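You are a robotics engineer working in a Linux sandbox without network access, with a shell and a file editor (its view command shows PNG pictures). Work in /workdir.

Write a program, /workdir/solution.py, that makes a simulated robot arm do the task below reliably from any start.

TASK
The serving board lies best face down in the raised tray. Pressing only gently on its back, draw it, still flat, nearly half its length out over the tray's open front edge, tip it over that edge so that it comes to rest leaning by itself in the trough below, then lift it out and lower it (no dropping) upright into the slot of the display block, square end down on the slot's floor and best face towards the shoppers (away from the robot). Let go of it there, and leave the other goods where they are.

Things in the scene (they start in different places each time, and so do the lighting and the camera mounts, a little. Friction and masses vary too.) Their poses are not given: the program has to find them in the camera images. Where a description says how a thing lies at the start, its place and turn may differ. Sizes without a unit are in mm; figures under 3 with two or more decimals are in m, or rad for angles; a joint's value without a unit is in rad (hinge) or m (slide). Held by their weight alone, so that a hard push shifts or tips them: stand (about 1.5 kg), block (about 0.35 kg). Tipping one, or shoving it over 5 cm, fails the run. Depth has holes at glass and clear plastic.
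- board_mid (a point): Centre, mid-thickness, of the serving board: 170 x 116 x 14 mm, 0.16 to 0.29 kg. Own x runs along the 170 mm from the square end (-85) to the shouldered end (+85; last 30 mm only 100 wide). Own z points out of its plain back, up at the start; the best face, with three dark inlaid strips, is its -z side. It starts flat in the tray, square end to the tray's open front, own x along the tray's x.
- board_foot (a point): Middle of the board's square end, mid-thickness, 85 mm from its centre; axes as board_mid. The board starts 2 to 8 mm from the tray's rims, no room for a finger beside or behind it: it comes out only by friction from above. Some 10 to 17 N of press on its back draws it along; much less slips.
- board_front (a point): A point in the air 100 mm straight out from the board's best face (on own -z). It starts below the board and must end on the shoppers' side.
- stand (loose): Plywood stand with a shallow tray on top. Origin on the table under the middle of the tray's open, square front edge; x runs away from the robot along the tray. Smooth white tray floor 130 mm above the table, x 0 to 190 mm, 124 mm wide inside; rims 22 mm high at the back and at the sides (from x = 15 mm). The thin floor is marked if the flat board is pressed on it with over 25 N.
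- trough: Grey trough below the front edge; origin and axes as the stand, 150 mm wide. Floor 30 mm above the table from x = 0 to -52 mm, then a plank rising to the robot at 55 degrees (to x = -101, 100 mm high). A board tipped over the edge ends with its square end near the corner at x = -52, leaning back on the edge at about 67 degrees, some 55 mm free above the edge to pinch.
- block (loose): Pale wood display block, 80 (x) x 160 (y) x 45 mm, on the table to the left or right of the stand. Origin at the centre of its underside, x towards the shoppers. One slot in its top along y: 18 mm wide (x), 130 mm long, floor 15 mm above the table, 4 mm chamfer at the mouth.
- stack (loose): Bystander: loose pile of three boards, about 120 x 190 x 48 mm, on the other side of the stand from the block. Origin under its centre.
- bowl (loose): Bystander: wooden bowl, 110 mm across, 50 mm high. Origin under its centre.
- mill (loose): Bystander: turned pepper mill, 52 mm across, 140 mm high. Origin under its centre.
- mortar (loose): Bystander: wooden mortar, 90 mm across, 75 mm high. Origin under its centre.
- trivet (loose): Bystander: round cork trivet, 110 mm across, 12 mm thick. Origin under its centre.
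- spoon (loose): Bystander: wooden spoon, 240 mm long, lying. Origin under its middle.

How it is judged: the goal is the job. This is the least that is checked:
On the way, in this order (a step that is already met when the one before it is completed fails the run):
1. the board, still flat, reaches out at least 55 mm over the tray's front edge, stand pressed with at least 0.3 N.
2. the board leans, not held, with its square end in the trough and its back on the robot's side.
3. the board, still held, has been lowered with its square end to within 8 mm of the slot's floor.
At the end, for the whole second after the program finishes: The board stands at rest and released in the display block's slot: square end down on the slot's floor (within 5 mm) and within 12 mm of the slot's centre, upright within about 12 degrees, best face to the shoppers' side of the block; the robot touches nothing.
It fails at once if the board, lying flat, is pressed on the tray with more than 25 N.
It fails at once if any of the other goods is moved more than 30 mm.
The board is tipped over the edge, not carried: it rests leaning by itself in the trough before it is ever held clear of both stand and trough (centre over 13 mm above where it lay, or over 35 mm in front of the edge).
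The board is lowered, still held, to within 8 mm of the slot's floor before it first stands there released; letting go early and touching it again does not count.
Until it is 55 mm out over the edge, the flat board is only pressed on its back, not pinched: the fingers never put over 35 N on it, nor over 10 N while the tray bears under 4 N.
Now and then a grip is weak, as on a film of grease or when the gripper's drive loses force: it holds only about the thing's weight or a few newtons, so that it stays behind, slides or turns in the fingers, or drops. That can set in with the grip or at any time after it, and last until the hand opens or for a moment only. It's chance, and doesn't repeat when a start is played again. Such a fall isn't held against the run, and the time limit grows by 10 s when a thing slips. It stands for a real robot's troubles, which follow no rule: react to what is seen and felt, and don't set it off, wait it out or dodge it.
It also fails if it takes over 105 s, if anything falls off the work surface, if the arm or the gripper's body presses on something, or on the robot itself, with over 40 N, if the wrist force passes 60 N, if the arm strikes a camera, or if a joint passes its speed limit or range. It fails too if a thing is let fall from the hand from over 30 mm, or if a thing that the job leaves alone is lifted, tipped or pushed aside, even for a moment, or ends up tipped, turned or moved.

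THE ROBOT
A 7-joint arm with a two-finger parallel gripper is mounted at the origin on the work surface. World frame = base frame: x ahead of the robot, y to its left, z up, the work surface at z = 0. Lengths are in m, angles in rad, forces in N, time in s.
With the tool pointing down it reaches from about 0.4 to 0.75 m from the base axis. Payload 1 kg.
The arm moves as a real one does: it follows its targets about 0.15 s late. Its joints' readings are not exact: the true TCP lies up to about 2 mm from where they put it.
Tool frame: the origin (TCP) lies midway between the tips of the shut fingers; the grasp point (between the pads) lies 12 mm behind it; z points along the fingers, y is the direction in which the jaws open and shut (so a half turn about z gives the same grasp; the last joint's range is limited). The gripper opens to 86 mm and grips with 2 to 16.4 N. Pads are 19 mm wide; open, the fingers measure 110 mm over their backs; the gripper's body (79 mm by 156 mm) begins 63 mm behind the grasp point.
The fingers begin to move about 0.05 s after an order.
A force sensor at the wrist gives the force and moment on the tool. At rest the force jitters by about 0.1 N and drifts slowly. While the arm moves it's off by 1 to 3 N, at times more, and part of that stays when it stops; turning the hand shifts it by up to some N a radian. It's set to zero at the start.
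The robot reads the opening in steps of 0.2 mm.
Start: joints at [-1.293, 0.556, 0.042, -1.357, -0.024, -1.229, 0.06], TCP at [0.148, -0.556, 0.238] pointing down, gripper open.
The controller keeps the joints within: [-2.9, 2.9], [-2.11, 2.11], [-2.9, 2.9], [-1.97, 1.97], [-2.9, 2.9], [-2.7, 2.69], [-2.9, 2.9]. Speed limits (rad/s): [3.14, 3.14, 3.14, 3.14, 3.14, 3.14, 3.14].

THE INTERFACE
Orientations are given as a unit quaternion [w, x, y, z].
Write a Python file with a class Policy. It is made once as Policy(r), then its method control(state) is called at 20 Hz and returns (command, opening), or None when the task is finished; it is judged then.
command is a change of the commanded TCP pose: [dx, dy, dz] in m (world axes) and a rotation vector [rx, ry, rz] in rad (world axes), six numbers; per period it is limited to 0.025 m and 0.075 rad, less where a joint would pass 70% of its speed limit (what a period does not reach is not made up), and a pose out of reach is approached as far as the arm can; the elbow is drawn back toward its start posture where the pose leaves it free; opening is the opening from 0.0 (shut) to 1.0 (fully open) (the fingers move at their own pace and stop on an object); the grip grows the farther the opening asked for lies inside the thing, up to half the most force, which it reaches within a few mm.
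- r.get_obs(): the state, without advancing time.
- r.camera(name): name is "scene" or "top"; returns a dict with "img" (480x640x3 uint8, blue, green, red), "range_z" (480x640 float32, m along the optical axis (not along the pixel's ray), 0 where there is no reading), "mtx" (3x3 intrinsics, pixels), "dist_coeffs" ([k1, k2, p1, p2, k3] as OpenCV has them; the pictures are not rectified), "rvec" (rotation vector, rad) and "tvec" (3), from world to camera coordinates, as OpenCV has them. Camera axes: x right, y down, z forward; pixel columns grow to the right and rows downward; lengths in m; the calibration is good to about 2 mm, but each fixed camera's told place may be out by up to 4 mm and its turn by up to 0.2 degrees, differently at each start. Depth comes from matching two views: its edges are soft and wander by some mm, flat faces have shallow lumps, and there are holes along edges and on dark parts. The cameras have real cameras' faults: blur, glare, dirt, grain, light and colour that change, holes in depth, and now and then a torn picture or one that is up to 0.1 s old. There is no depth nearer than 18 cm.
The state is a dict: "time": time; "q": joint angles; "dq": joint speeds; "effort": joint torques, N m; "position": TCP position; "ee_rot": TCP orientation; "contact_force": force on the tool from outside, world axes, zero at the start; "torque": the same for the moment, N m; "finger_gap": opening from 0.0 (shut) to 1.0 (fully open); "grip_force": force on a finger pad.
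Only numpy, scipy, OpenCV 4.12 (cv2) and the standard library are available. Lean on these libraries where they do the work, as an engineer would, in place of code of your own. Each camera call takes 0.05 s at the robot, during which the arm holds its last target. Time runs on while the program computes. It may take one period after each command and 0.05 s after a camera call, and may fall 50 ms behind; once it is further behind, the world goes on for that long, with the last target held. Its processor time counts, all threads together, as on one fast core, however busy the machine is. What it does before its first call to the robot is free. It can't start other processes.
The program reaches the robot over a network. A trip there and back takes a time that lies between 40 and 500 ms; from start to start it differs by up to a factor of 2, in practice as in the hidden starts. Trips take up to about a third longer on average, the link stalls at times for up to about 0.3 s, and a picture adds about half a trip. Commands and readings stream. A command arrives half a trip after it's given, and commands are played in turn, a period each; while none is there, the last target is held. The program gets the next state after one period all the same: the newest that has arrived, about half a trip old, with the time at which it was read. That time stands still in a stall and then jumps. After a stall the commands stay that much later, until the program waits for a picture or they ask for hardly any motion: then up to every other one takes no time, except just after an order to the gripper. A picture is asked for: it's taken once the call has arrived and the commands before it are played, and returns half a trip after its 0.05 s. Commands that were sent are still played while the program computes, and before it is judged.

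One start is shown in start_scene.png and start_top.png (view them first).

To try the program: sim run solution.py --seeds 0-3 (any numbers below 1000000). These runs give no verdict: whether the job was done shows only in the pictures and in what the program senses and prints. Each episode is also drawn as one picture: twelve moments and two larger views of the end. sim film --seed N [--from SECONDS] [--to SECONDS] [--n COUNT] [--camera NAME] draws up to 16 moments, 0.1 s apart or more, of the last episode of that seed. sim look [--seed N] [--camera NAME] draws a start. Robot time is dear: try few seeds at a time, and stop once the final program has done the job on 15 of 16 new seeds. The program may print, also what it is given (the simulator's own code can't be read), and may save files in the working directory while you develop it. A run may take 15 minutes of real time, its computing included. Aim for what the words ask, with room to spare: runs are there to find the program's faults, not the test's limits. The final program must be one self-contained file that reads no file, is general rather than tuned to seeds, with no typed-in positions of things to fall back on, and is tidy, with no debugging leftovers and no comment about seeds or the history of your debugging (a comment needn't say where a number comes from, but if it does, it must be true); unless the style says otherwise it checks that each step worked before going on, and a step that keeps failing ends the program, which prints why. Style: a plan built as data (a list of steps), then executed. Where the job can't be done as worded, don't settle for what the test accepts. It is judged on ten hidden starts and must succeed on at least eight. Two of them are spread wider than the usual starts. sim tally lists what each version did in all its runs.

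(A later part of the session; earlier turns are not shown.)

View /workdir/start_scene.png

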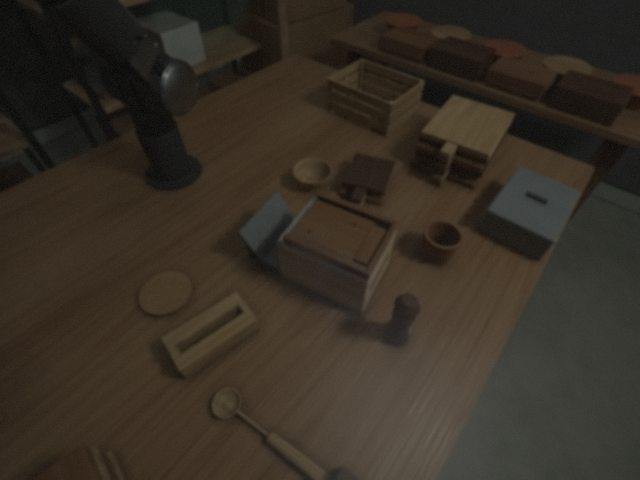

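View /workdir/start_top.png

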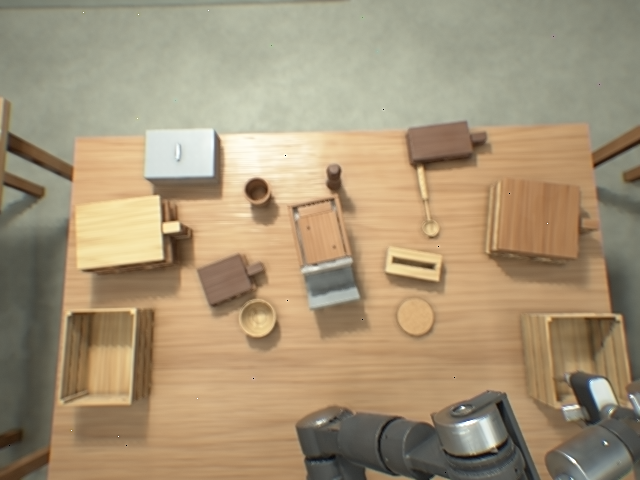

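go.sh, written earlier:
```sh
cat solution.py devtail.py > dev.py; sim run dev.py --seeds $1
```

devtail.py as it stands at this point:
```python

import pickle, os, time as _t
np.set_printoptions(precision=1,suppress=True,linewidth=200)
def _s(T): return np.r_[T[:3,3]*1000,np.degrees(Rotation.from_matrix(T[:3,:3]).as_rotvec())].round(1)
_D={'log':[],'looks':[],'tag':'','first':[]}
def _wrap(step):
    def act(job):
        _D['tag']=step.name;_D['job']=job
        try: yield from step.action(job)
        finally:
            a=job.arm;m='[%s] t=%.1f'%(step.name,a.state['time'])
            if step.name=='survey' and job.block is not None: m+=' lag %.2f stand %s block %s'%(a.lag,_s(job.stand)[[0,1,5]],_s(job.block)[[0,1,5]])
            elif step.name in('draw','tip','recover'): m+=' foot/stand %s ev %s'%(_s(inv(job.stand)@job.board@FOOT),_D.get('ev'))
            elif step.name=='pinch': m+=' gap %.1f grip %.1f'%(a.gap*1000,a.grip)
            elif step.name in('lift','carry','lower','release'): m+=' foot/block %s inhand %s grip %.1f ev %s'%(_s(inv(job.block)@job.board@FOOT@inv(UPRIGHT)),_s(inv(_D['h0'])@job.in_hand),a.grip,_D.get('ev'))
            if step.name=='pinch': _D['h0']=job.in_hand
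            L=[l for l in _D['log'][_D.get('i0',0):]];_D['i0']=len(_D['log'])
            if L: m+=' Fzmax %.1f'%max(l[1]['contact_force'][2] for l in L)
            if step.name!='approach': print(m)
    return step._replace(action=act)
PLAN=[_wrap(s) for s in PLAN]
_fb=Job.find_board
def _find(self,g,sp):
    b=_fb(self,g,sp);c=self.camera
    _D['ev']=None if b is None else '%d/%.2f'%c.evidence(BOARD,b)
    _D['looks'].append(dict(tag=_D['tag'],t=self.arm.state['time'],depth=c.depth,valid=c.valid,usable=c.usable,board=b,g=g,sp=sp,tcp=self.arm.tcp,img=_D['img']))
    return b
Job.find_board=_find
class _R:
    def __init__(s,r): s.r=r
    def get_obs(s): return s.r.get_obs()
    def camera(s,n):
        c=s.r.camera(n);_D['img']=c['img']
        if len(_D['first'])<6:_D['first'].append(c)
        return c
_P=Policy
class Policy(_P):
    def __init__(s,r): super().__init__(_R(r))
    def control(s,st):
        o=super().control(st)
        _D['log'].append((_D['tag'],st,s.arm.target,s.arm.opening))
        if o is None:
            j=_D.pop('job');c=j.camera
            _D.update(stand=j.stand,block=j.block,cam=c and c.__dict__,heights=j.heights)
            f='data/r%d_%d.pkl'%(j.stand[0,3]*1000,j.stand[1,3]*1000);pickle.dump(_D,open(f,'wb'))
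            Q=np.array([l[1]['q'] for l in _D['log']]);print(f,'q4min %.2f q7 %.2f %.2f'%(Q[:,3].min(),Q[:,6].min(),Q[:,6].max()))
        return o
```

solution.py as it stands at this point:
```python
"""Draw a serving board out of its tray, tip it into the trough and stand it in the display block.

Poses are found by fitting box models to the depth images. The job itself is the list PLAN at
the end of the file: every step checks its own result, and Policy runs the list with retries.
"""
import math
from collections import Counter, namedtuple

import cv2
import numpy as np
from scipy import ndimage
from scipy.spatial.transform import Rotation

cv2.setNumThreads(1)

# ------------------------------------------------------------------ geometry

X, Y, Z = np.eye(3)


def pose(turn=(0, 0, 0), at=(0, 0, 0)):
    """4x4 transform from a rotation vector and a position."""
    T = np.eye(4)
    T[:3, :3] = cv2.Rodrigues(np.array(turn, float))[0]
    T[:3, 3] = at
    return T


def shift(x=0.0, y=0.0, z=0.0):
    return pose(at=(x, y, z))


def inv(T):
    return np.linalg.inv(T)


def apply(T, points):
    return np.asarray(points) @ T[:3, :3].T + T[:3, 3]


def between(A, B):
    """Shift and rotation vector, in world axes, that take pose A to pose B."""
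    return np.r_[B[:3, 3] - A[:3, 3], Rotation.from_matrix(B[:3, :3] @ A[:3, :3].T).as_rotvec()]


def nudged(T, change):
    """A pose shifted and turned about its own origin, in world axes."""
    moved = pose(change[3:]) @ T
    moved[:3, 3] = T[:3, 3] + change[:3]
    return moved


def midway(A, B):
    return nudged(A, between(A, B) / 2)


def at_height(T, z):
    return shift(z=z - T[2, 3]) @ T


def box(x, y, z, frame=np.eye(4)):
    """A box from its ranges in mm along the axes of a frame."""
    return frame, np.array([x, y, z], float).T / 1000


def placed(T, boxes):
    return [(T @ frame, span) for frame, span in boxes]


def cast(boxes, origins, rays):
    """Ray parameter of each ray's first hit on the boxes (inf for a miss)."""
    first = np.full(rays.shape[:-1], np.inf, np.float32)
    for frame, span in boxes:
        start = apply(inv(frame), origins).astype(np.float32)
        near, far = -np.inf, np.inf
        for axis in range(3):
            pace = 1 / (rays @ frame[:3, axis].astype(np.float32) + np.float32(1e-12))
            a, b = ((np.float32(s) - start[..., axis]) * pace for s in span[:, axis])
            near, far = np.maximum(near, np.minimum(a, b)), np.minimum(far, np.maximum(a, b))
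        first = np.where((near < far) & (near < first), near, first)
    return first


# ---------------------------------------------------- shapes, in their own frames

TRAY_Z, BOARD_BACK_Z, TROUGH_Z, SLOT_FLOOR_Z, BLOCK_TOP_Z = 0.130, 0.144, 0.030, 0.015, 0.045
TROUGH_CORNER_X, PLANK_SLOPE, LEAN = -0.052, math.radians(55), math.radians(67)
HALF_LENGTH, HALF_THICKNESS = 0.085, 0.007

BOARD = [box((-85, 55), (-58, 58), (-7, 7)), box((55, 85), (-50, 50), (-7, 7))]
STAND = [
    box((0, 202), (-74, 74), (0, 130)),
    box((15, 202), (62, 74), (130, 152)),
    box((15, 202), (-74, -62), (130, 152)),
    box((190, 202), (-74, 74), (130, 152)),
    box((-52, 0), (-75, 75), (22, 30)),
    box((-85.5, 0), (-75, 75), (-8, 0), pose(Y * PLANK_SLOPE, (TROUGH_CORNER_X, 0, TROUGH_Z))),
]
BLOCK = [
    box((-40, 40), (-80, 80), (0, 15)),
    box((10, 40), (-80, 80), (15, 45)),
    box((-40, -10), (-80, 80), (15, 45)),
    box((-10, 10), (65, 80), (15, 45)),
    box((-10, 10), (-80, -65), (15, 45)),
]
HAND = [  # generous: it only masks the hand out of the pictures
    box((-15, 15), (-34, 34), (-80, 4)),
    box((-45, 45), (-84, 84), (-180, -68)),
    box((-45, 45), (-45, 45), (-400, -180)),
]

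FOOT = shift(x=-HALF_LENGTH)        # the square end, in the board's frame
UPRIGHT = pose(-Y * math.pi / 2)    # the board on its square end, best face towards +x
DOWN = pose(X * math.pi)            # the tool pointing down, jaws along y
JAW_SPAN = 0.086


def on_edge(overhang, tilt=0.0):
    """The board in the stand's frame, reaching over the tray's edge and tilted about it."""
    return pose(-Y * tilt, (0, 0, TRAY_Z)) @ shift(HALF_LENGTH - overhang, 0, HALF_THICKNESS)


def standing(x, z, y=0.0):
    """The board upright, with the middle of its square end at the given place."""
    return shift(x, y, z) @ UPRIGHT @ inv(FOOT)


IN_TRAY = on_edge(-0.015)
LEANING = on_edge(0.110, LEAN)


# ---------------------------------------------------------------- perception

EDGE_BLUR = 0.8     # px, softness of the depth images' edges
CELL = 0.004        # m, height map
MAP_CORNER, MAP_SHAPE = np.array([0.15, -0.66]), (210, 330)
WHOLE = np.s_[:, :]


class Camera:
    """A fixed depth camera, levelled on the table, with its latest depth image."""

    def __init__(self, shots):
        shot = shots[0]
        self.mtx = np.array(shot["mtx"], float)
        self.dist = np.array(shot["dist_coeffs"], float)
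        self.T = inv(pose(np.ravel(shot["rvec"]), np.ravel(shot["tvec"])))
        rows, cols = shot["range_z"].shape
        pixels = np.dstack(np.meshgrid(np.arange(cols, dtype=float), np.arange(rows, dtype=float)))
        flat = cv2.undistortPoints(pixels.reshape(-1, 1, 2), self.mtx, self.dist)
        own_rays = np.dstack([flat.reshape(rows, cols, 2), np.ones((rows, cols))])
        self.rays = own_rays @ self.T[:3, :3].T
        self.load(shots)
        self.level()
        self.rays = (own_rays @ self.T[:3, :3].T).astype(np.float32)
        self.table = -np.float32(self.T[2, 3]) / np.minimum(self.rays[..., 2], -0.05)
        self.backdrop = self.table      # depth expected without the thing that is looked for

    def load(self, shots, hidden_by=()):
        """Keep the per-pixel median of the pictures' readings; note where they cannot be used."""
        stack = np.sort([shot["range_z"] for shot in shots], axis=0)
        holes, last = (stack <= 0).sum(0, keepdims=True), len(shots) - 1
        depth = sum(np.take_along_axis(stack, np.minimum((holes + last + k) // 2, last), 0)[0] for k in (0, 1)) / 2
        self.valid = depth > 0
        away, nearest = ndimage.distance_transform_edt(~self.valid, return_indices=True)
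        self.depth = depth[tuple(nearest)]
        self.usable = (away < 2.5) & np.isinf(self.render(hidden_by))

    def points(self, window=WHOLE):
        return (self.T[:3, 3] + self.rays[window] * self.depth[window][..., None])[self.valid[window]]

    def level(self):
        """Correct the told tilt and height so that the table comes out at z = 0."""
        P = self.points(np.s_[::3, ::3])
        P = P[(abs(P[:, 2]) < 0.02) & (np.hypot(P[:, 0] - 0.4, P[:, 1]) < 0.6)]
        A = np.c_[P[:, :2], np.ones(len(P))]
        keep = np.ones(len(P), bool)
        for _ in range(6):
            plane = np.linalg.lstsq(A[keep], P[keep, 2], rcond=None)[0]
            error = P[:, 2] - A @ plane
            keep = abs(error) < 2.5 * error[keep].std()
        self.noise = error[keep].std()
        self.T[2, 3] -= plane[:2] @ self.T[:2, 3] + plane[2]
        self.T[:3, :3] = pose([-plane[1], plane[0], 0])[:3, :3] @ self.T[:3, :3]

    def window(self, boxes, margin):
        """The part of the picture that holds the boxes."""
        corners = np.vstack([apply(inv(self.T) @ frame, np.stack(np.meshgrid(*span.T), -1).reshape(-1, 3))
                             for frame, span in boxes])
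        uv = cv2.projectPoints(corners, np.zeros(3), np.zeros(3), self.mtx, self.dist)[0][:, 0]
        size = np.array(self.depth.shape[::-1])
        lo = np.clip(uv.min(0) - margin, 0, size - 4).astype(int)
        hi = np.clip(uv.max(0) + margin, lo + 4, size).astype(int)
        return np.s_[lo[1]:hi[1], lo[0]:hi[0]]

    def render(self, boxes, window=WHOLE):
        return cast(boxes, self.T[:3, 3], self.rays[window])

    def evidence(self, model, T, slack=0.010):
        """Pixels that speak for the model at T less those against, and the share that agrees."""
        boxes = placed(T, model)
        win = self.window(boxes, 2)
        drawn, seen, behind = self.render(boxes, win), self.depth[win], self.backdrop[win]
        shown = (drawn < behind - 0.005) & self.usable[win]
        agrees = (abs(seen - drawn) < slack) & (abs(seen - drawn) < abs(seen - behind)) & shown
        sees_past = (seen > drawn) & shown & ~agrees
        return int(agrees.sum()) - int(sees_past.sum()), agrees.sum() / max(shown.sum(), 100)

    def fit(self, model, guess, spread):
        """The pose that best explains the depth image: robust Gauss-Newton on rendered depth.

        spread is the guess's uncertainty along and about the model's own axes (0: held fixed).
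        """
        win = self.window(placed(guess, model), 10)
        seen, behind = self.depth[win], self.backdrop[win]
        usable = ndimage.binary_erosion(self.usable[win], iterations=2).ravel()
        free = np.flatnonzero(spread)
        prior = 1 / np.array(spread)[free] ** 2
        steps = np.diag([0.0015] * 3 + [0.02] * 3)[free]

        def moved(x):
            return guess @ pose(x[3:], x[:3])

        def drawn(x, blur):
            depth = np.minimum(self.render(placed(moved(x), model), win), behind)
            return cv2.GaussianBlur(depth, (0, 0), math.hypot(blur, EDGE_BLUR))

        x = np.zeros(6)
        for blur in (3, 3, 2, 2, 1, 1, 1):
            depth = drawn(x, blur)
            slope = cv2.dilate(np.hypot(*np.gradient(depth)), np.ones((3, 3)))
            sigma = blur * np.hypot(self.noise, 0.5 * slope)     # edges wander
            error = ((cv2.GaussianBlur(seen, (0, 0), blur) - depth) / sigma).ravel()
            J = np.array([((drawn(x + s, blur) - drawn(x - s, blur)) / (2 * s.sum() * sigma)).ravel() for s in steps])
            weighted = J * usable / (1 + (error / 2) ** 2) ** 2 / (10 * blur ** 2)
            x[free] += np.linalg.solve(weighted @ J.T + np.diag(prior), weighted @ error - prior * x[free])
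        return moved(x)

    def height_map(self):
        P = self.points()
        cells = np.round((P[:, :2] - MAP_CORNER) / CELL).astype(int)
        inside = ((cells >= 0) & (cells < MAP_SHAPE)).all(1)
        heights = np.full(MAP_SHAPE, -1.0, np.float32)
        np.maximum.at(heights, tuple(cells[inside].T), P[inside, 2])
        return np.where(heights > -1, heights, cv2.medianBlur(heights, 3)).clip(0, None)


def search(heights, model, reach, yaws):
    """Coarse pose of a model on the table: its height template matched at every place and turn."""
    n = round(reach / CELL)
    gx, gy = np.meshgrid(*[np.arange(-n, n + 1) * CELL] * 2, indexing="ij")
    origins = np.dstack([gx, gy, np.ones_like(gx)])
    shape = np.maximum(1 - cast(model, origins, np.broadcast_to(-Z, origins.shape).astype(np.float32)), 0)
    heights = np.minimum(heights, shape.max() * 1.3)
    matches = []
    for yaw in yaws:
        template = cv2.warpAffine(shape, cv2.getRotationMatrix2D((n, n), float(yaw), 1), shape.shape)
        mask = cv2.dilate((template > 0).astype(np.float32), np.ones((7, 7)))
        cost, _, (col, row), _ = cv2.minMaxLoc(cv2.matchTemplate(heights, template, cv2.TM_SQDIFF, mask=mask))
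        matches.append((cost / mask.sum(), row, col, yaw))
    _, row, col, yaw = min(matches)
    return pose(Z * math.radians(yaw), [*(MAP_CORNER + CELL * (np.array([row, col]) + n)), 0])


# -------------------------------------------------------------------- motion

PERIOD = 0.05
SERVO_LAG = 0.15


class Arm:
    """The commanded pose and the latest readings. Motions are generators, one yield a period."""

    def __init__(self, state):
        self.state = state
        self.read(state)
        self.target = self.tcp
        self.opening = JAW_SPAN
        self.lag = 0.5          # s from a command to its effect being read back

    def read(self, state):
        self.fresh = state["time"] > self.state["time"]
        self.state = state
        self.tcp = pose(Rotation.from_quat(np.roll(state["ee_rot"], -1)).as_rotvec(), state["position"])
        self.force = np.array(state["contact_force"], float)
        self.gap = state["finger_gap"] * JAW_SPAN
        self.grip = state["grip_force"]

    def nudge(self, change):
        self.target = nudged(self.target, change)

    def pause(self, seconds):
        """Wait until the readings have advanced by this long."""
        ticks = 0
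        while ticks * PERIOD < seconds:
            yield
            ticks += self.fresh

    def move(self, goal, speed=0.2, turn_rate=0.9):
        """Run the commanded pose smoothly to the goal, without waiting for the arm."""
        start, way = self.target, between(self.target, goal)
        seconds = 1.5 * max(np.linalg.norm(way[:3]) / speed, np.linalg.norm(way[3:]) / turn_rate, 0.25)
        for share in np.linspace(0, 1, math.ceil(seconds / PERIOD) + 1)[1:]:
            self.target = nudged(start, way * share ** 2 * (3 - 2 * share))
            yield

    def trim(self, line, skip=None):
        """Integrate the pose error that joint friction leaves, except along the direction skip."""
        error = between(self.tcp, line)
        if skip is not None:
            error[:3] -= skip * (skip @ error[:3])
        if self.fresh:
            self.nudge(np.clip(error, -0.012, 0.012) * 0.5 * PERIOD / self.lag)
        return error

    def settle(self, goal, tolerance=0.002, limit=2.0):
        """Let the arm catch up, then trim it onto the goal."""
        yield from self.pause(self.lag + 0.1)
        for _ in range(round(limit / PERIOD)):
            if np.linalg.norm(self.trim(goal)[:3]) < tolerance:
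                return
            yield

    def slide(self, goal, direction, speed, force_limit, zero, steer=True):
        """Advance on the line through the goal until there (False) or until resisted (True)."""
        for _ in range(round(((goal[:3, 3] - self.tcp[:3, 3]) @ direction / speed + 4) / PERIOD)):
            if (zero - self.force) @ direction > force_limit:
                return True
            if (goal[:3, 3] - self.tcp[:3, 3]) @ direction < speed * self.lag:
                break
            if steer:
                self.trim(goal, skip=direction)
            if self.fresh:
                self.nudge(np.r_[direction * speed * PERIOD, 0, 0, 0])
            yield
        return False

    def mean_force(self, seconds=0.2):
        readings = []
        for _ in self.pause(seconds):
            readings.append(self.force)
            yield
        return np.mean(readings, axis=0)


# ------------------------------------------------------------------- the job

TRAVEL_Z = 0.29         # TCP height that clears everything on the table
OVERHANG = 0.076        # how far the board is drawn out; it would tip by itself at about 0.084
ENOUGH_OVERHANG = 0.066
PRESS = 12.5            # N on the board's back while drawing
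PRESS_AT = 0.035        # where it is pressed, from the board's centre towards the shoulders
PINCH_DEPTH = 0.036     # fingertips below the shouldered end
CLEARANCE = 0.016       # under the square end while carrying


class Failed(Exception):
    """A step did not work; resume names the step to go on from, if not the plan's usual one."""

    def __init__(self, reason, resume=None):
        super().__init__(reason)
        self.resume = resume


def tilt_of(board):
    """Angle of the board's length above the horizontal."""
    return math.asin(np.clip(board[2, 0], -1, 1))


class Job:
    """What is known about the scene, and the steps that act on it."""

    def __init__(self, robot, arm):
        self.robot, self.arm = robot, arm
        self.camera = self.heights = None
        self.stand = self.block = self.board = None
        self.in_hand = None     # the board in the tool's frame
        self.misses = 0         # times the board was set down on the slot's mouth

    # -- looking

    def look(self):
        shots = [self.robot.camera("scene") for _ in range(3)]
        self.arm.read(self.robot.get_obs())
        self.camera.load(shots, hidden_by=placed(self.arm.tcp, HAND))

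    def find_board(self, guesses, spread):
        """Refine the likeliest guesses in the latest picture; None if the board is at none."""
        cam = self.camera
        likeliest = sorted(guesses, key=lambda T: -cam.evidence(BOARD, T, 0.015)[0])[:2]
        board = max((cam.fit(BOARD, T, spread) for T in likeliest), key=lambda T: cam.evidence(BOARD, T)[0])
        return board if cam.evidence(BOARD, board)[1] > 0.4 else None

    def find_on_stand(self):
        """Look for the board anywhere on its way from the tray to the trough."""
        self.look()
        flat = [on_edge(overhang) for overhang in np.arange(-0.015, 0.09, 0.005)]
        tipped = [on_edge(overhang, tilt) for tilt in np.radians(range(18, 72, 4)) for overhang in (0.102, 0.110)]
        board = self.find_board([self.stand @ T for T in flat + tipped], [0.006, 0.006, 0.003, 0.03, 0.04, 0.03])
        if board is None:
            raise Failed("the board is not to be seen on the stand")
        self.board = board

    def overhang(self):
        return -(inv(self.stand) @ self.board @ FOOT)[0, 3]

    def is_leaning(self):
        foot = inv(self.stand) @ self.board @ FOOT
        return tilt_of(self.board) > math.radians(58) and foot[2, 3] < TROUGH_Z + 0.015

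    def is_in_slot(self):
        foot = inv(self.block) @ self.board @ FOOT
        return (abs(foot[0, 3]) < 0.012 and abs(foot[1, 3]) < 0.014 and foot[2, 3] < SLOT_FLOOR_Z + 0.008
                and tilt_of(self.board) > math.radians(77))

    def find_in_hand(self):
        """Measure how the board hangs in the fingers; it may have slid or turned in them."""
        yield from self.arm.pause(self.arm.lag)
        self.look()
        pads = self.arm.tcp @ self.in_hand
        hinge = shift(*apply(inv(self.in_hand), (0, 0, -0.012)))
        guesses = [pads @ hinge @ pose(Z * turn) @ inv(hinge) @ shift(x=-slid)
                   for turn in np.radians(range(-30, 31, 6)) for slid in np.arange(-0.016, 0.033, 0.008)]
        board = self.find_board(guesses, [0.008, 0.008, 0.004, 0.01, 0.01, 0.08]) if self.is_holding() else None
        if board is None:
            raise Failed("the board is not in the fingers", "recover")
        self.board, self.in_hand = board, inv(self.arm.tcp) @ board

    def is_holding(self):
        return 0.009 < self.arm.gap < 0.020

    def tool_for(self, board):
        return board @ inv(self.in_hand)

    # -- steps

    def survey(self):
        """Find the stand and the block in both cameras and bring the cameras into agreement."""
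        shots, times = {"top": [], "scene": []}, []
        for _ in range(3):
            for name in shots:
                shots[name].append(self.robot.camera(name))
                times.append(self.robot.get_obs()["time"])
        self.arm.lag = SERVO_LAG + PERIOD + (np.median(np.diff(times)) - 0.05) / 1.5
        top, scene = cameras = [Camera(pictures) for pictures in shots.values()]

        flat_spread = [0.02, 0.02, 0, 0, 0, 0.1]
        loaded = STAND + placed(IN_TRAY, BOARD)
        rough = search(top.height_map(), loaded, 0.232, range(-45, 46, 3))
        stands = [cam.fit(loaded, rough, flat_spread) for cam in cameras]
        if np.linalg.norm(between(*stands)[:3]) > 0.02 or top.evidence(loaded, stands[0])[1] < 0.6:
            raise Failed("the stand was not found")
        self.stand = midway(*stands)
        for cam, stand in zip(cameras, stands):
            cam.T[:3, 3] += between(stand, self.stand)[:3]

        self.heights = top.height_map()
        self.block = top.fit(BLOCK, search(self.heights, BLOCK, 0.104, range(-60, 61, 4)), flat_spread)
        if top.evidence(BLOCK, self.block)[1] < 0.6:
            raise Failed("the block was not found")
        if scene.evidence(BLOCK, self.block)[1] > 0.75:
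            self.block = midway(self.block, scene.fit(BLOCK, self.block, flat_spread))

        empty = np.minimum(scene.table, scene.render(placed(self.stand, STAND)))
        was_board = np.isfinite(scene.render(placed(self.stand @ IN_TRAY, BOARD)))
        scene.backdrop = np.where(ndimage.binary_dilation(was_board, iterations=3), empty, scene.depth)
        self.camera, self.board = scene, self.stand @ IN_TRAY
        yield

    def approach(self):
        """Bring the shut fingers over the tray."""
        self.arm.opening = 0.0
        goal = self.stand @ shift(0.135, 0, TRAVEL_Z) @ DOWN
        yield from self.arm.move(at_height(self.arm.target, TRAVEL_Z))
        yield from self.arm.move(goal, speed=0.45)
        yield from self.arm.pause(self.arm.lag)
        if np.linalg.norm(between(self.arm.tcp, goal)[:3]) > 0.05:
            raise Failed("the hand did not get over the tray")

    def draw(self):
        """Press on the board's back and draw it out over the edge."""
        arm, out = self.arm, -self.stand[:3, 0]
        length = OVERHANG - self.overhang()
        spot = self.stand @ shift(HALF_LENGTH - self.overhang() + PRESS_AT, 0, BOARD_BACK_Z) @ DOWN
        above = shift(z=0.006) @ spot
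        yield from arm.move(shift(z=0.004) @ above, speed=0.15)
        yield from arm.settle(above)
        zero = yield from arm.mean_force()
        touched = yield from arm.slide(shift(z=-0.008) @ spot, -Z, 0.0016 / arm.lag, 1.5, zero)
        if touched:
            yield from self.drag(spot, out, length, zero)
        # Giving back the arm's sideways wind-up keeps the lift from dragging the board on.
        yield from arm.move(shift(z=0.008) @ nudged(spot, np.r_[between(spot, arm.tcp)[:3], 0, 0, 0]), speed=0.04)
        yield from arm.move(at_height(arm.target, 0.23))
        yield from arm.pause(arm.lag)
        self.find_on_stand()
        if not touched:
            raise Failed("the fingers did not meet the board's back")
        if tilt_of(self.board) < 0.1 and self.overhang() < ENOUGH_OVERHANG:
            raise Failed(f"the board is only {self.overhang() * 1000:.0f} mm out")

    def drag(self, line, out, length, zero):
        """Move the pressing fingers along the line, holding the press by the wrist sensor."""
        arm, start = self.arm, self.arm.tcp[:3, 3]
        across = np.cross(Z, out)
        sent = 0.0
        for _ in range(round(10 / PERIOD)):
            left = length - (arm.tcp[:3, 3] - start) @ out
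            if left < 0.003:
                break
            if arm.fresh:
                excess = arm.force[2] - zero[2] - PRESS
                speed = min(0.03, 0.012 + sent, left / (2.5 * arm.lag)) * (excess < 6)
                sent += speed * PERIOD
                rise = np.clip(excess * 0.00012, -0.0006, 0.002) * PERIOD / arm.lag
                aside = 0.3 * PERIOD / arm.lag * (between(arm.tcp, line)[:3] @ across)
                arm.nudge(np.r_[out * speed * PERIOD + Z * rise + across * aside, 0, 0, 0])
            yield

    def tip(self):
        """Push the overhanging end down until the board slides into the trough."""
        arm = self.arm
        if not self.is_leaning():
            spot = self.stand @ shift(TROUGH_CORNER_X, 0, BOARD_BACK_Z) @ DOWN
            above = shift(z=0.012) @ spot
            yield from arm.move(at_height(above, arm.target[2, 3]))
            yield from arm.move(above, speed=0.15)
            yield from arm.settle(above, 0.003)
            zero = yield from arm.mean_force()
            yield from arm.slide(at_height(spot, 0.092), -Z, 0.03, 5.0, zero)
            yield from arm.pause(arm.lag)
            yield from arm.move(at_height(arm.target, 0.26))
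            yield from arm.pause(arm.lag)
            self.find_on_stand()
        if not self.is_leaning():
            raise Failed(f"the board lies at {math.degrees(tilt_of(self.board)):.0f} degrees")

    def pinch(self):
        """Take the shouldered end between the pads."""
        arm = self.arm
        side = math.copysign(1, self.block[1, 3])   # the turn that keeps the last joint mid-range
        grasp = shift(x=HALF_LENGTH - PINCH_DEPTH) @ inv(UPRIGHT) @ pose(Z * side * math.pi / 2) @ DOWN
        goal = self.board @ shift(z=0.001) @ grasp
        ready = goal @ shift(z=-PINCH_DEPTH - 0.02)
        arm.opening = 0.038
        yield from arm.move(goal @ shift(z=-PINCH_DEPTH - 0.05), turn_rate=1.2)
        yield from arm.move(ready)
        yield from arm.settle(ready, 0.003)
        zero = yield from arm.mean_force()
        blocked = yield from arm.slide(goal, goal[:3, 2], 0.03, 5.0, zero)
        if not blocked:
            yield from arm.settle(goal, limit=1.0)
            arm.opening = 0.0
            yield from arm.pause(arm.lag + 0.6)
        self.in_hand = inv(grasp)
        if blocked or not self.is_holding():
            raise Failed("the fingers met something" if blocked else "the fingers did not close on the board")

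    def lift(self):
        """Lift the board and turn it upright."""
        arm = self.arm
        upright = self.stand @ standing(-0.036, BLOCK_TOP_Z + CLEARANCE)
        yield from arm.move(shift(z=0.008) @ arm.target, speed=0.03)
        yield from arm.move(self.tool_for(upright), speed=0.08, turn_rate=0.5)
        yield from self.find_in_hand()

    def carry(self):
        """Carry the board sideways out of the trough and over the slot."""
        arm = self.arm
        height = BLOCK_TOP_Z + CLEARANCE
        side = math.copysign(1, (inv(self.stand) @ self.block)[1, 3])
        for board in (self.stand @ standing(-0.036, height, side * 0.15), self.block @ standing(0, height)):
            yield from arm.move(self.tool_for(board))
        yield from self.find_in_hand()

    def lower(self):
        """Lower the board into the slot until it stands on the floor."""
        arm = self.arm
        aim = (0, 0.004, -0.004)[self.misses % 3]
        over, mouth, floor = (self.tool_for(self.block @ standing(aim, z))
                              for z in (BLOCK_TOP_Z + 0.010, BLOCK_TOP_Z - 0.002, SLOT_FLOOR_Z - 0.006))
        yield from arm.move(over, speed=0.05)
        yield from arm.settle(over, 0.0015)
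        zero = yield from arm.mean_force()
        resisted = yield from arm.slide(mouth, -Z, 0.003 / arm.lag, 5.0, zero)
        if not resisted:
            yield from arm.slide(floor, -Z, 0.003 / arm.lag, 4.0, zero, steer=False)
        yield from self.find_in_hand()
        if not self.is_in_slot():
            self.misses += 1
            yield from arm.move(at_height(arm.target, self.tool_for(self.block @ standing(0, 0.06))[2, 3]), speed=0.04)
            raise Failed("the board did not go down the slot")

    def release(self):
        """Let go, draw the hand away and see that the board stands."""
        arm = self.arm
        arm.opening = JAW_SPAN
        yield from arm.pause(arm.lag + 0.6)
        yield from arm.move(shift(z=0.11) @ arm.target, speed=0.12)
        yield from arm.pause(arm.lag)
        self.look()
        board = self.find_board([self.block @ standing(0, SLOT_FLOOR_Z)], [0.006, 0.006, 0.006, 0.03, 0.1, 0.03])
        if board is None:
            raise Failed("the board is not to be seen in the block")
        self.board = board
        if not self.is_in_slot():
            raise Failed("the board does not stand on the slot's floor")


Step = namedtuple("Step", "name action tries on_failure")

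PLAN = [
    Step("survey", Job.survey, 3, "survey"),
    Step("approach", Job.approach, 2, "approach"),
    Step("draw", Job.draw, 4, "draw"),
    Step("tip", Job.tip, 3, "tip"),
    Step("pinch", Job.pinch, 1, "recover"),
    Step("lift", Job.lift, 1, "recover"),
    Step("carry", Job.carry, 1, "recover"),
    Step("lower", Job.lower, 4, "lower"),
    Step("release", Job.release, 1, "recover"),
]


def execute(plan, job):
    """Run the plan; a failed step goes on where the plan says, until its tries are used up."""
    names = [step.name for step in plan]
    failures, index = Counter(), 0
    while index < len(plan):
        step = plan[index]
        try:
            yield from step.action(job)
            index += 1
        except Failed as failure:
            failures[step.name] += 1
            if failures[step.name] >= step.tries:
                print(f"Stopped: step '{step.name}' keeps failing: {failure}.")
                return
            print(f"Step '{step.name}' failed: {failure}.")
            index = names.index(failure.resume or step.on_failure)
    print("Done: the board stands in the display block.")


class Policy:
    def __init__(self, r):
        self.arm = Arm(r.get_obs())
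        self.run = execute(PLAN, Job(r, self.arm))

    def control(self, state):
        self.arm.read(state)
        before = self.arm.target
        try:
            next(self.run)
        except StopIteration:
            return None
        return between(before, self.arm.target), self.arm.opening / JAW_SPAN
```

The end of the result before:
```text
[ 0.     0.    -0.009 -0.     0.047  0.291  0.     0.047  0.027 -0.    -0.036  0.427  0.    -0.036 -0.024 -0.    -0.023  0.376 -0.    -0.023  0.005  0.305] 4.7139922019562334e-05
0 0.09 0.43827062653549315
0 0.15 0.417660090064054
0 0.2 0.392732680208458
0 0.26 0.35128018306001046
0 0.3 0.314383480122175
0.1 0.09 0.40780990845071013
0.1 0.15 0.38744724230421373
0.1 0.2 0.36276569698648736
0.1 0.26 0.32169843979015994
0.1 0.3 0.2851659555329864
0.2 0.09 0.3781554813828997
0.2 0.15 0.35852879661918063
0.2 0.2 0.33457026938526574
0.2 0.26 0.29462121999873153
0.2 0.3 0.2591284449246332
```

```bash
cd /workdir; python3 - <<'E'
s=open('solution.py').read()
a=s.index('# ------------------------------------------------------------------- the job')
s=s[:a]+'''# ------------------------------------------------------------------- the job

TRAVEL_Z = 0.29         # TCP height that clears everything on the table
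NEAREST_REACH = 0.445   # m from the base, for the upright hand at the trough's height
HAND_LENGTH = 0.30      # from the wrist to the TCP
OVERHANG = 0.076        # how far the board is drawn out; it would tip by itself at about 0.084
ENOUGH_OVERHANG = 0.066
PRESS, FIRM_PRESS = 13.0, 16.0      # N on the board's back while drawing; firm after a slip
PRESS_AT = 0.035        # where it is pressed, from the board's centre towards the shoulders
TIP_AT = -0.055         # where the overhang is pushed down, in the stand's x
PINCH_DEPTH = 0.036     # fingertips below the shouldered end
LIFT_X = -0.030         # where the board is turned upright, in the stand's x
CLEARANCE = 0.012       # under the square end while carrying
FIRM_GRIP = 5.0         # N on a pad


class Failed(Exception):
    """A step did not work; resume names the step to go on from, if not the plan's usual one."""

    def __init__(self, reason, resume=None):
        super().__init__(reason)
        self.resume = resume


def tilt_of(board):
    """Angle of the board's length above the horizontal."""
    return math.asin(np.clip(board[2, 0], -1, 1))


class Job:
    """What is known about the scene, and the steps that act on it."""

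    def __init__(self, robot, arm):
        self.robot, self.arm = robot, arm
        self.camera = self.heights = None
        self.stand = self.block = self.board = None
        self.taken_from = None  # the board's pose when it was pinched
        self.pinched = None     # the board in the tool's frame, as it was pinched
        self.in_hand = None     # the same, as last seen
        self.route = []         # board poses on the way to the block
        self.press = PRESS
        self.tip_z = 0.112      # how far down the tipping push goes
        self.misses = 0         # times the board did not enter the slot

    # -- looking and feeling

    def look(self):
        yield from self.arm.pause(0.25)
        shots = [self.robot.camera("scene") for _ in range(3)]
        self.arm.read(self.robot.get_obs())
        self.camera.load(shots, hidden_by=placed(self.arm.tcp, HAND))

    def find_board(self, guesses, spread):
        """Refine the likeliest guesses in the latest picture; None if the board is at none."""
        cam = self.camera
        likeliest = sorted(guesses, key=lambda T: -cam.evidence(BOARD, T, 0.015)[0])[:2]
        board = max((cam.fit(BOARD, T, spread) for T in likeliest), key=lambda T: cam.evidence(BOARD, T)[0])
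        return board if cam.evidence(BOARD, board)[1] > 0.4 else None

    def find_on_stand(self):
        """Look for the board anywhere on its way from the tray to the trough."""
        yield from self.look()
        flat = [on_edge(overhang) for overhang in np.arange(-0.015, 0.09, 0.005)]
        tipped = [on_edge(overhang, tilt) for tilt in np.radians(range(19, 72, 4)) for overhang in (0.102, 0.112)]
        board = self.find_board([self.stand @ T for T in flat + tipped], [0.006, 0.006, 0.003, 0.03, 0.04, 0.03])
        if board is None:
            raise Failed("the board is not to be seen on the stand")
        self.board = board

    def find_in_hand(self):
        """Measure how the board hangs in the fingers; it may have slid or turned in them."""
        yield from self.look()
        hinge = shift(*apply(inv(self.pinched), (0, 0, -0.012)))
        guesses = [self.arm.tcp @ self.pinched @ hinge @ pose(Z * turn) @ inv(hinge) @ shift(x=-slid)
                   for turn in np.radians(range(-30, 31, 6)) for slid in np.arange(-0.032, 0.033, 0.008)]
        board = self.find_board(guesses, [0.008, 0.008, 0.004, 0.01, 0.01, 0.08]) if self.is_holding() else None
        if board is None:
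            raise Failed("the board is not in the fingers", "find again")
        self.board, self.in_hand = board, inv(self.arm.tcp) @ board

    def foot_in(self, frame):
        return (inv(frame) @ self.board @ FOOT)[:3, 3]

    def overhang(self):
        return -self.foot_in(self.stand)[0]

    def is_leaning(self):
        return tilt_of(self.board) > math.radians(58) and self.foot_in(self.stand)[2] < TROUGH_Z + 0.015

    def is_in_slot(self):
        x, y, z = self.foot_in(self.block)
        return abs(x) < 0.012 and abs(y) < 0.014 and z < SLOT_FLOOR_Z + 0.008 and tilt_of(self.board) > math.radians(77)

    def is_holding(self):
        return 0.009 < self.arm.gap < 0.020

    def has_slipped(self):
        slip = between(self.pinched, self.in_hand)
        return slip[2] > 0.010 or abs(slip[4]) > 0.12 or self.arm.grip < FIRM_GRIP

    def tool_for(self, board):
        return board @ inv(self.in_hand)

    def holding(self, motion):
        """Run a motion, but stop it if the board leaves the fingers."""
        for _ in motion:
            yield
            if not self.is_holding():
                raise Failed("the board slipped out of the fingers", "find again")

    def plan_route(self):
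        """Upright board poses from where it was taken to above the slot, just clear of all below."""
        x, y, _ = self.foot_in(self.stand)
        if -0.1 < x < 0 and abs(y) < 0.12:      # the trough is left by its open side
            side = math.copysign(1, (inv(self.stand) @ self.block)[1, 3])
            places = [self.stand @ shift(LIFT_X, y), self.stand @ shift(LIFT_X, side * 0.15), self.block]
        else:
            yaw = math.atan2(-self.board[0, 1], self.board[1, 1])
            places = [at_height(pose(Z * yaw, (self.board @ FOOT)[:3, 3]), 0), self.block]
        footprint = [(u, v, 0) for u in np.linspace(-0.018, 0.018, 7) for v in np.linspace(-0.07, 0.07, 21)]
        swept = np.vstack([apply(nudged(A, between(A, B) * share), footprint)
                           for A, B in zip(places, places[1:]) for share in np.linspace(0, 1, 20)])
        below = ndimage.map_coordinates(self.heights, ((swept[:, :2] - MAP_CORNER) / CELL).T, order=0).max()
        return [place @ standing(0, max(below, BLOCK_TOP_Z) + CLEARANCE) for place in places]

    # -- steps

'''+s[s.index('    def survey(self):'):s.index('    def tip(self):')]+'''    def tip(self):
        """Push the overhanging end down until the board slides into the trough."""
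        arm = self.arm
        if not self.is_leaning():
            spot = self.stand @ shift(TIP_AT, 0, BOARD_BACK_Z)
            lean = np.clip((NEAREST_REACH - np.hypot(*spot[:2, 3])) / HAND_LENGTH, 0, 0.25)
            above = shift(z=0.012) @ spot @ pose(Y * lean) @ DOWN
            yield from arm.move(at_height(above, arm.target[2, 3]))
            yield from arm.move(above, speed=0.15)
            yield from arm.settle(above, 0.005)
            zero = yield from arm.mean_force()
            yield from arm.slide(at_height(above, self.tip_z), -Z, 0.025, 5.0, zero)
            yield from arm.move(at_height(arm.target, 0.26))
            yield from self.find_on_stand()
        if not self.is_leaning():
            self.tip_z = 0.092
            raise Failed(f"the board lies at {math.degrees(tilt_of(self.board)):.0f} degrees")

    def pinch(self):
        """Take the shouldered end between the pads."""
        arm = self.arm
        side = math.copysign(1, self.block[1, 3])   # the turn that keeps the last joint mid-range
        grasp = shift(x=HALF_LENGTH - PINCH_DEPTH) @ inv(UPRIGHT) @ pose(Z * side * math.pi / 2) @ DOWN
        goal = self.board @ shift(z=0.002) @ grasp  # erring to the back spares the stand a push
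        ready = goal @ shift(z=-PINCH_DEPTH - 0.015)
        arm.opening = 0.038
        yield from arm.move(ready @ shift(z=-0.03), turn_rate=1.2)
        yield from arm.move(ready)
        yield from arm.settle(ready, 0.004)
        zero = yield from arm.mean_force()
        if (yield from arm.slide(goal, goal[:3, 2], min(0.03, 0.012 / arm.lag), 4.0, zero)):
            raise Failed("the fingers met something")
        yield from arm.pause(0.3)
        arm.opening = 0.0
        yield from arm.pause(arm.lag + 0.5)
        self.taken_from, self.pinched, self.in_hand = self.board, inv(grasp), inv(grasp)
        if not self.is_holding() or arm.grip < FIRM_GRIP:
            raise Failed("the fingers have no firm hold of the board")

    def lift(self):
        """Lift the board, turn it upright and see that it has come along."""
        arm = self.arm
        self.route = self.plan_route()
        yield from arm.move(shift(z=0.008) @ arm.target, speed=0.03)
        yield from self.holding(arm.move(self.tool_for(self.route[0]), speed=0.08, turn_rate=0.5))
        yield from self.find_in_hand()
        if self.has_slipped():
            raise Failed("the board is slipping in the fingers")

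    def carry(self):
        """Carry the board low over to the slot."""
        for board in self.route[1:]:
            yield from self.holding(self.arm.move(self.tool_for(board)))
        yield from self.holding(self.arm.move(self.tool_for(self.block @ standing(0, BLOCK_TOP_Z + CLEARANCE))))
        yield from self.find_in_hand()

    def lower(self):
        """Lower the board into the slot until it stands on the floor."""
        arm = self.arm
        aim = (0, 0.004, -0.004)[self.misses % 3]
        over, entered, nearly, floor = (
            self.tool_for(self.block @ standing(aim, z))
            for z in (BLOCK_TOP_Z + 0.009, BLOCK_TOP_Z - 0.006, SLOT_FLOOR_Z + 0.006, SLOT_FLOOR_Z - 0.008))
        yield from arm.move(over, speed=0.05)
        yield from arm.settle(over, 0.002)
        zero = yield from arm.mean_force()
        for goal, lead, limit in ((entered, 0.003, 4.5), (nearly, 0.006, 4.5), (floor, 0.002, 3.5)):
            if (yield from arm.slide(goal, -Z, lead / arm.lag, limit, zero, steer=goal is entered)):
                arm.nudge(np.r_[Z * lead, 0, 0, 0])     # take back what was sent ahead
                break
        yield from self.find_in_hand()
        if not self.is_in_slot():
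            self.misses += 1
            rise = BLOCK_TOP_Z + CLEARANCE - self.foot_in(self.block)[2]
            yield from self.holding(arm.move(shift(z=rise) @ arm.target, speed=0.04))
            yield from self.find_in_hand()
            raise Failed("the board did not go down the slot")

    def let_go(self, opening):
        """Open the fingers and draw them off the board's end."""
        arm = self.arm
        arm.opening = opening
        yield from arm.pause(arm.lag + 0.3)
        yield from arm.move(arm.target @ shift(z=-0.11), speed=0.12)

    def release(self):
        """Let go and see that the board stands."""
        yield from self.let_go(0.07)
        yield from self.look()
        board = self.find_board([self.block @ standing(0, SLOT_FLOOR_Z)], [0.006, 0.006, 0.006, 0.03, 0.1, 0.03])
        if board is None:
            raise Failed("the board is not to be seen in the block")
        self.board = board
        if not self.is_in_slot():
            raise Failed("the board does not stand on the slot's floor")

    # -- steps after a slip

    def put_back(self):
        """Set a slipping board down where it was taken, to pinch it afresh."""
        arm = self.arm
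        goal = self.tool_for(self.taken_from @ shift(z=0.002))
        yield from self.holding(arm.move(shift(z=0.006) @ goal, speed=0.08, turn_rate=0.5))
        yield from arm.pause(arm.lag)
        zero = yield from arm.mean_force()
        yield from arm.slide(goal, -Z, 0.004 / arm.lag, 3.0, zero, steer=False)

    def find_again(self):
        """Take the hand away and find the board where it has come to rest."""
        yield from self.let_go(0.038)
        yield from self.look()
        guesses = [self.stand @ shift(y=y) @ LEANING for y in np.arange(-0.08, 0.081, 0.01)]
        guesses += [self.block @ standing(0, SLOT_FLOOR_Z)]
        board = self.find_board(guesses, [0.008, 0.008, 0.006, 0.05, 0.1, 0.05])
        if board is None:
            raise Failed("the board is not to be seen")
        self.board = board
        if tilt_of(board) < math.radians(55):
            raise Failed("the board has fallen over, and the fingers cannot get round it")


Step = namedtuple("Step", "name action then on_failure tries")

PLAN = [
    Step("survey", Job.survey, then="approach", on_failure="survey", tries=3),
    Step("approach", Job.approach, then="draw", on_failure="approach", tries=2),
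    Step("draw", Job.draw, then="tip", on_failure="draw", tries=4),
    Step("tip", Job.tip, then="pinch", on_failure="tip", tries=3),
    Step("pinch", Job.pinch, then="lift", on_failure="find again", tries=4),
    Step("lift", Job.lift, then="carry", on_failure="put back", tries=4),
    Step("carry", Job.carry, then="lower", on_failure="find again", tries=3),
    Step("lower", Job.lower, then="release", on_failure="lower", tries=4),
    Step("release", Job.release, then=None, on_failure="find again", tries=2),
    Step("put back", Job.put_back, then="find again", on_failure="find again", tries=3),
    Step("find again", Job.find_again, then="pinch", on_failure="find again", tries=2),
]


def execute(plan, job):
    """Run the plan from its first step, until it is done or a step has used up its tries."""
    steps = {step.name: step for step in plan}
    failures, name = Counter(), plan[0].name
    while name is not None:
        step = steps[name]
        try:
            yield from step.action(job)
            name = step.then
        except Failed as failure:
            failures[name] += 1
            if failures[name] >= step.tries:
                print(f"Stopped: step '{name}' keeps failing: {failure}.")
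                return
            print(f"Step '{name}' failed: {failure}.")
            name = failure.resume or step.on_failure
    print("Done: the board stands in the display block.")


'''+s[s.index('class Policy:'):]
s=s.replace('''        yield from arm.pause(arm.lag)
        self.find_on_stand()
''','''        yield from self.find_on_stand()
''')
s=s.replace('''ENOUGH_OVERHANG:
''','''ENOUGH_OVERHANG:
            self.press = FIRM_PRESS
''').replace("zero[2] - PRESS","zero[2] - self.press")
s=s.replace("yield from arm.settle(above)\n","yield from arm.settle(above, 0.003)\n")
s=s.replace("LEANING = on_edge(0.110, LEAN)","LEANING = on_edge(0.112, LEAN)")
s=s.replace('''        self.heights = top.height_map()
        self.block = top.fit(BLOCK, search(self.heights,''','''        heights = top.height_map()
        self.heights = cv2.medianBlur(heights, 3)
        self.block = top.fit(BLOCK, search(heights,''')
open('solution.py','w').write(s)
E
sed -i "s/'draw','tip','recover'/'draw','tip','find again'/" devtail.py; sh go.sh 1-6
```

```text
seed 1: ran (48.03 s, 1.37 s of it while the program computed)
  peaks (forces smoothed over 0.04 s; joint_speed as a share of its limit): {'wrist_N': 12.86, 'joint_speed': 0.32}
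  printed:
    [survey] t=2.2 lag 0.33 stand [529.1  53.2   3.8] block [472.5 317.5  -2.7] Fzmax 0.0
    [draw] t=17.0 foot/stand [-78.    2.2 137.   -0.5  -0.1   0. ] ev 2891/0.95 Fzmax 12.8
    [tip] t=23.5 foot/stand [-49.3   1.6  31.   -0.1 -66.9  -0.5] ev 424/0.77 Fzmax 1.5
    [pinch] t=30.2 gap 14.1 grip 8.2 Fzmax 1.6
    [lift] t=33.0 foot/block [  39.3 -265.2   67.4    0.3    0.2    6.8] inhand [ 4.   0.8 -0.7  0.4  0.4  0.2] grip 8.2 ev 1142/0.91 Fzmax 3.0
    [carry] t=36.6 foot/block [ 3.  -1.5 63.   0.7 -1.3  0.4] inhand [ 6.5  1.3 -1.   0.8 -0.8 -0. ] grip 8.2 ev 879/0.88 Fzmax -1.5
    [lower] t=43.4 foot/block [ 0.2  1.1  6.2  1.1  0.8 -0.1] inhand [-4.8  0.9 -1.6  0.7  0.1 -1.1] grip 8.2 ev 707/0.92 Fzmax 8.1
    [release] t=46.6 foot/block [ 0.8  1.  14.1  0.7 -0.3  0.4] inhand [-4.8  0.9 -1.6  0.7  0.1 -1.1] grip 0.0 ev 1182/0.91 Fzmax 8.3
    Done: the board stands in the display block.
    data/r529_53.pkl q4min -1.82 q7 -1.50 0.28
seed 2: ran (49.53 s, 1.53 s of it while the program computed)
  peaks (forces smoothed over 0.04 s; joint_speed as a share of its limit): {'wrist_N': 18.76, 'joint_speed': 0.34}
  printed:
    [survey] t=2.3 lag 0.34 stand [532.  -81.  -10.4] block [ 510.1 -355.8   -9.2] Fzmax 0.0
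    [draw] t=17.0 foot/stand [-79.3   4.3 136.8  -0.1  -0.1  -0.8] ev 3087/0.97 Fzmax 19.2
    [tip] t=23.8 foot/stand [-48.    4.4  31.7   0.  -66.7  -0. ] ev 609/0.84 Fzmax 1.2
    [pinch] t=30.9 gap 14.1 grip 8.2 Fzmax 0.8
    [lift] t=33.8 foot/block [-50.2 275.3  66.3  -0.3  -0.1  -1. ] inhand [ 2.5  0.2 -1.5  0.3 -0.2 -0.1] grip 8.2 ev 1615/0.92 Fzmax 0.1
    [carry] t=37.9 foot/block [-0.5 -5.1 64.1 -0.4  0.4 -0.2] inhand [ 6.7 -0.3 -1.2  0.1  0.2 -0.3] grip 8.2 ev 2088/0.92 Fzmax -1.7
    [lower] t=44.8 foot/block [ 0.3  0.5 10.3  0.1 -0.4  0.4] inhand [-1.2  0.5 -0.3  0.4 -0.2 -0.5] grip 8.2 ev 1289/0.94 Fzmax 6.7
    [release] t=48.0 foot/block [-0.6  0.1 13.6 -0.2  0.2  0.2] inhand [-1.2  0.5 -0.3  0.4 -0.2 -0.5] grip 0.0 ev 4308/0.94 Fzmax 7.3
    Done: the board stands in the display block.
    data/r532_-80.pkl q4min -1.80 q7 0.05 1.68
seed 3: ran (48.17 s, 1.44 s of it while the program computed)
  peaks (forces smoothed over 0.04 s; joint_speed as a share of its limit): {'wrist_N': 12.89, 'joint_speed': 0.33}
  printed:
    [survey] t=2.1 lag 0.32 stand [530.6 133.9   5.6] block [ 504.8 -183.6   -4.2] Fzmax 0.0
    [draw] t=17.0 foot/stand [-77.7   1.7 137.1  -0.4   0.    0.5] ev 2470/0.94 Fzmax 13.4
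    [tip] t=23.4 foot/stand [-49.1   0.4  31.4  -0.2 -66.7   0.5] ev 348/0.75 Fzmax 1.5
    [pinch] t=29.9 gap 14.1 grip 8.2 Fzmax 0.7
    [lift] t=32.6 foot/block [-25.3 310.1  65.1  -0.3  -0.1  10.6] inhand [ 2.   0.6 -1.9  0.7 -0.1 -0.2] grip 8.2 ev 943/0.88 Fzmax 0.1
    [carry] t=36.4 foot/block [-1.2 -3.2 57.4  0.8  0.5 -0.4] inhand [-0.   0.4 -1.6  0.4  0.2 -1.4] grip 8.2 ev 2046/0.92 Fzmax -1.0
    [lower] t=43.5 foot/block [-0.3 -1.2 11.6 -0.7 -0.4 -0.1] inhand [-0.2  0.6 -1.6  0.2 -0.4 -0.8] grip 8.2 ev 1525/0.95 Fzmax 2.7
    [release] t=46.7 foot/block [-0.9 -0.4 13.1 -0.1 -0.3  0.1] inhand [-0.2  0.6 -1.6  0.2 -0.4 -0.8] grip 0.0 ev 2787/0.93 Fzmax 2.4
    Done: the board stands in the display block.
    data/r530_133.pkl q4min -1.77 q7 0.06 1.78
seed 4: ran (48.03 s, 1.41 s of it while the program computed)
  peaks (forces smoothed over 0.04 s; joint_speed as a share of its limit): {'wrist_N': 17.62, 'joint_speed': 0.33}
  printed:
    [survey] t=2.2 lag 0.33 stand [538.8 -12.2  -7.1] block [571.9 268.8   5.1] Fzmax 0.0
    [draw] t=16.6 foot/stand [-79.4   1.6 137.1  -0.1   0.2  -0.3] ev 2886/0.95 Fzmax 17.7
    [tip] t=23.2 foot/stand [-49.2   2.5  31.5   0.5 -66.7  -0.3] ev 597/0.83 Fzmax 1.3
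    [pinch] t=29.5 gap 14.1 grip 8.2 Fzmax 0.6
    [lift] t=32.2 foot/block [ -85.8 -271.9   64.4   -0.1   -0.   -11.7] inhand [ 0.1  0.  -1.2  0.5  0.2  0.6] grip 8.2 ev 1381/0.91 Fzmax 0.5
    [carry] t=36.1 foot/block [ 0.3 -2.1 62.1 -1.  -0.7  0.4] inhand [ 2.3  2.8 -1.1  0.9 -0.4  2.1] grip 8.2 ev 726/0.86 Fzmax -1.2
    [lower] t=43.4 foot/block [  1.7  -2.2 -11.9   1.2  -0.6  -0. ] inhand [-24.7  -1.9  -2.2   0.9  -1.1   0.9] grip 8.2 ev 631/0.90 Fzmax 2.6
    [release] t=46.6 foot/block [ 0.2 -5.8 11.5 -1.6 -0.4  0.2] inhand [-24.7  -1.9  -2.2   0.9  -1.1   0.9] grip 0.0 ev 990/0.89 Fzmax 3.1
    Done: the board stands in the display block.
    data/r538_-12.pkl q4min -1.79 q7 -1.42 0.30
seed 5: ran (47.73 s, 1.46 s of it while the program computed)
  peaks (forces smoothed over 0.04 s; joint_speed as a share of its limit): {'wrist_N': 13.08, 'joint_speed': 0.34}
  printed:
    [survey] t=2.1 lag 0.32 stand [471.2 -86.   -4.8] block [ 442.5 -372.9   -5.4] Fzmax 0.0
    [draw] t=16.3 foot/stand [-80.4   0.5 137.1  -0.4   0.    0.1] ev 2862/0.96 Fzmax 12.9
    [tip] t=22.8 foot/stand [-49.4   2.5  31.5  -0.  -66.6  -0.4] ev 623/0.85 Fzmax 1.1
    [pinch] t=29.6 gap 14.1 grip 8.2 Fzmax 2.4
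    [lift] t=32.4 foot/block [-26.4 284.8  67.1  -0.8  -0.    0.9] inhand [ 3.9 -0.6 -1.8  0.4 -0.1  0.3] grip 8.2 ev 1565/0.92 Fzmax 6.9
    [carry] t=36.3 foot/block [-0.2 -5.3 62.8 -0.3  0.6  0. ] inhand [ 7.1 -1.2 -2.4  0.4  0.3  0.1] grip 8.2 ev 2974/0.94 Fzmax -1.3
    [lower] t=43.1 foot/block [-1.  -0.7 12.2 -0.1 -0.1  0.1] inhand [ 2.7 -0.9 -1.1  0.5  0.1  0.1] grip 8.2 ev 2102/0.96 Fzmax 8.5
    [release] t=46.3 foot/block [-1.  -0.7 13.9 -0.2 -0.   0.1] inhand [ 2.7 -0.9 -1.1  0.5  0.1  0.1] grip 0.0 ev 4282/0.95 Fzmax 11.4
    Done: the board stands in the display block.
    data/r471_-85.pkl q4min -1.90 q7 -0.11 1.56
seed 6: ran (47.13 s, 1.32 s of it while the program computed)
  peaks (forces smoothed over 0.04 s; joint_speed as a share of its limit): {'wrist_N': 13.62, 'joint_speed': 0.32}
  printed:
    [survey] t=2.0 lag 0.30 stand [541.4 113.9   8.7] block [570.3 358.2  -9.7] Fzmax 0.0
    [draw] t=16.6 foot/stand [-78.7   0.5 136.3  -0.3  -0.1  -0.2] ev 2531/0.93 Fzmax 13.8
    [tip] t=23.2 foot/stand [-49.4  -2.2  28.9  -0.6 -66.9   0.5] ev 317/0.71 Fzmax 0.9
    [pinch] t=30.0 gap 14.1 grip 8.2 Fzmax 7.4
    [lift] t=32.7 foot/block [ -15.1 -258.3   66.2    0.5   -0.3   19.3] inhand [ 2.2  1.7  0.6  0.9 -0.2  0.1] grip 8.2 ev 900/0.85 Fzmax 8.3
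    [carry] t=36.2 foot/block [ 1.4  0.2 63.3  1.3 -0.6  0.3] inhand [ 5.6  3.1  0.7  1.2 -0.7 -0.7] grip 8.2 ev 979/0.89 Fzmax -1.3
    [lower] t=42.6 foot/block [ 1.2  0.  -6.3  0.9  0.1 -0.5] inhand [-18.    2.    0.3   0.7  -0.5  -1.5] grip 8.2 ev 730/0.90 Fzmax 6.6
    [release] t=45.7 foot/block [ 1.1 -2.1 13.2 -0.4 -0.4  0.2] inhand [-18.    2.    0.3   0.7  -0.5  -1.5] grip 0.0 ev 1208/0.89 Fzmax 8.2
    Done: the board stands in the display block.
    data/r541_113.pkl q4min -1.75 q7 -1.48 0.32
seed 1 drawn, picture: /workdir/pics/film_16_1.png
seed 2 drawn, picture: /workdir/pics/film_16_2.png
seed 3 drawn, picture: /workdir/pics/film_16_3.png
seed 4 drawn, picture: /workdir/pics/film_16_4.png
seed 5 drawn, picture: /workdir/pics/film_16_5.png
seed 6 drawn, picture: /workdir/pics/film_16_6.png
6 run
```

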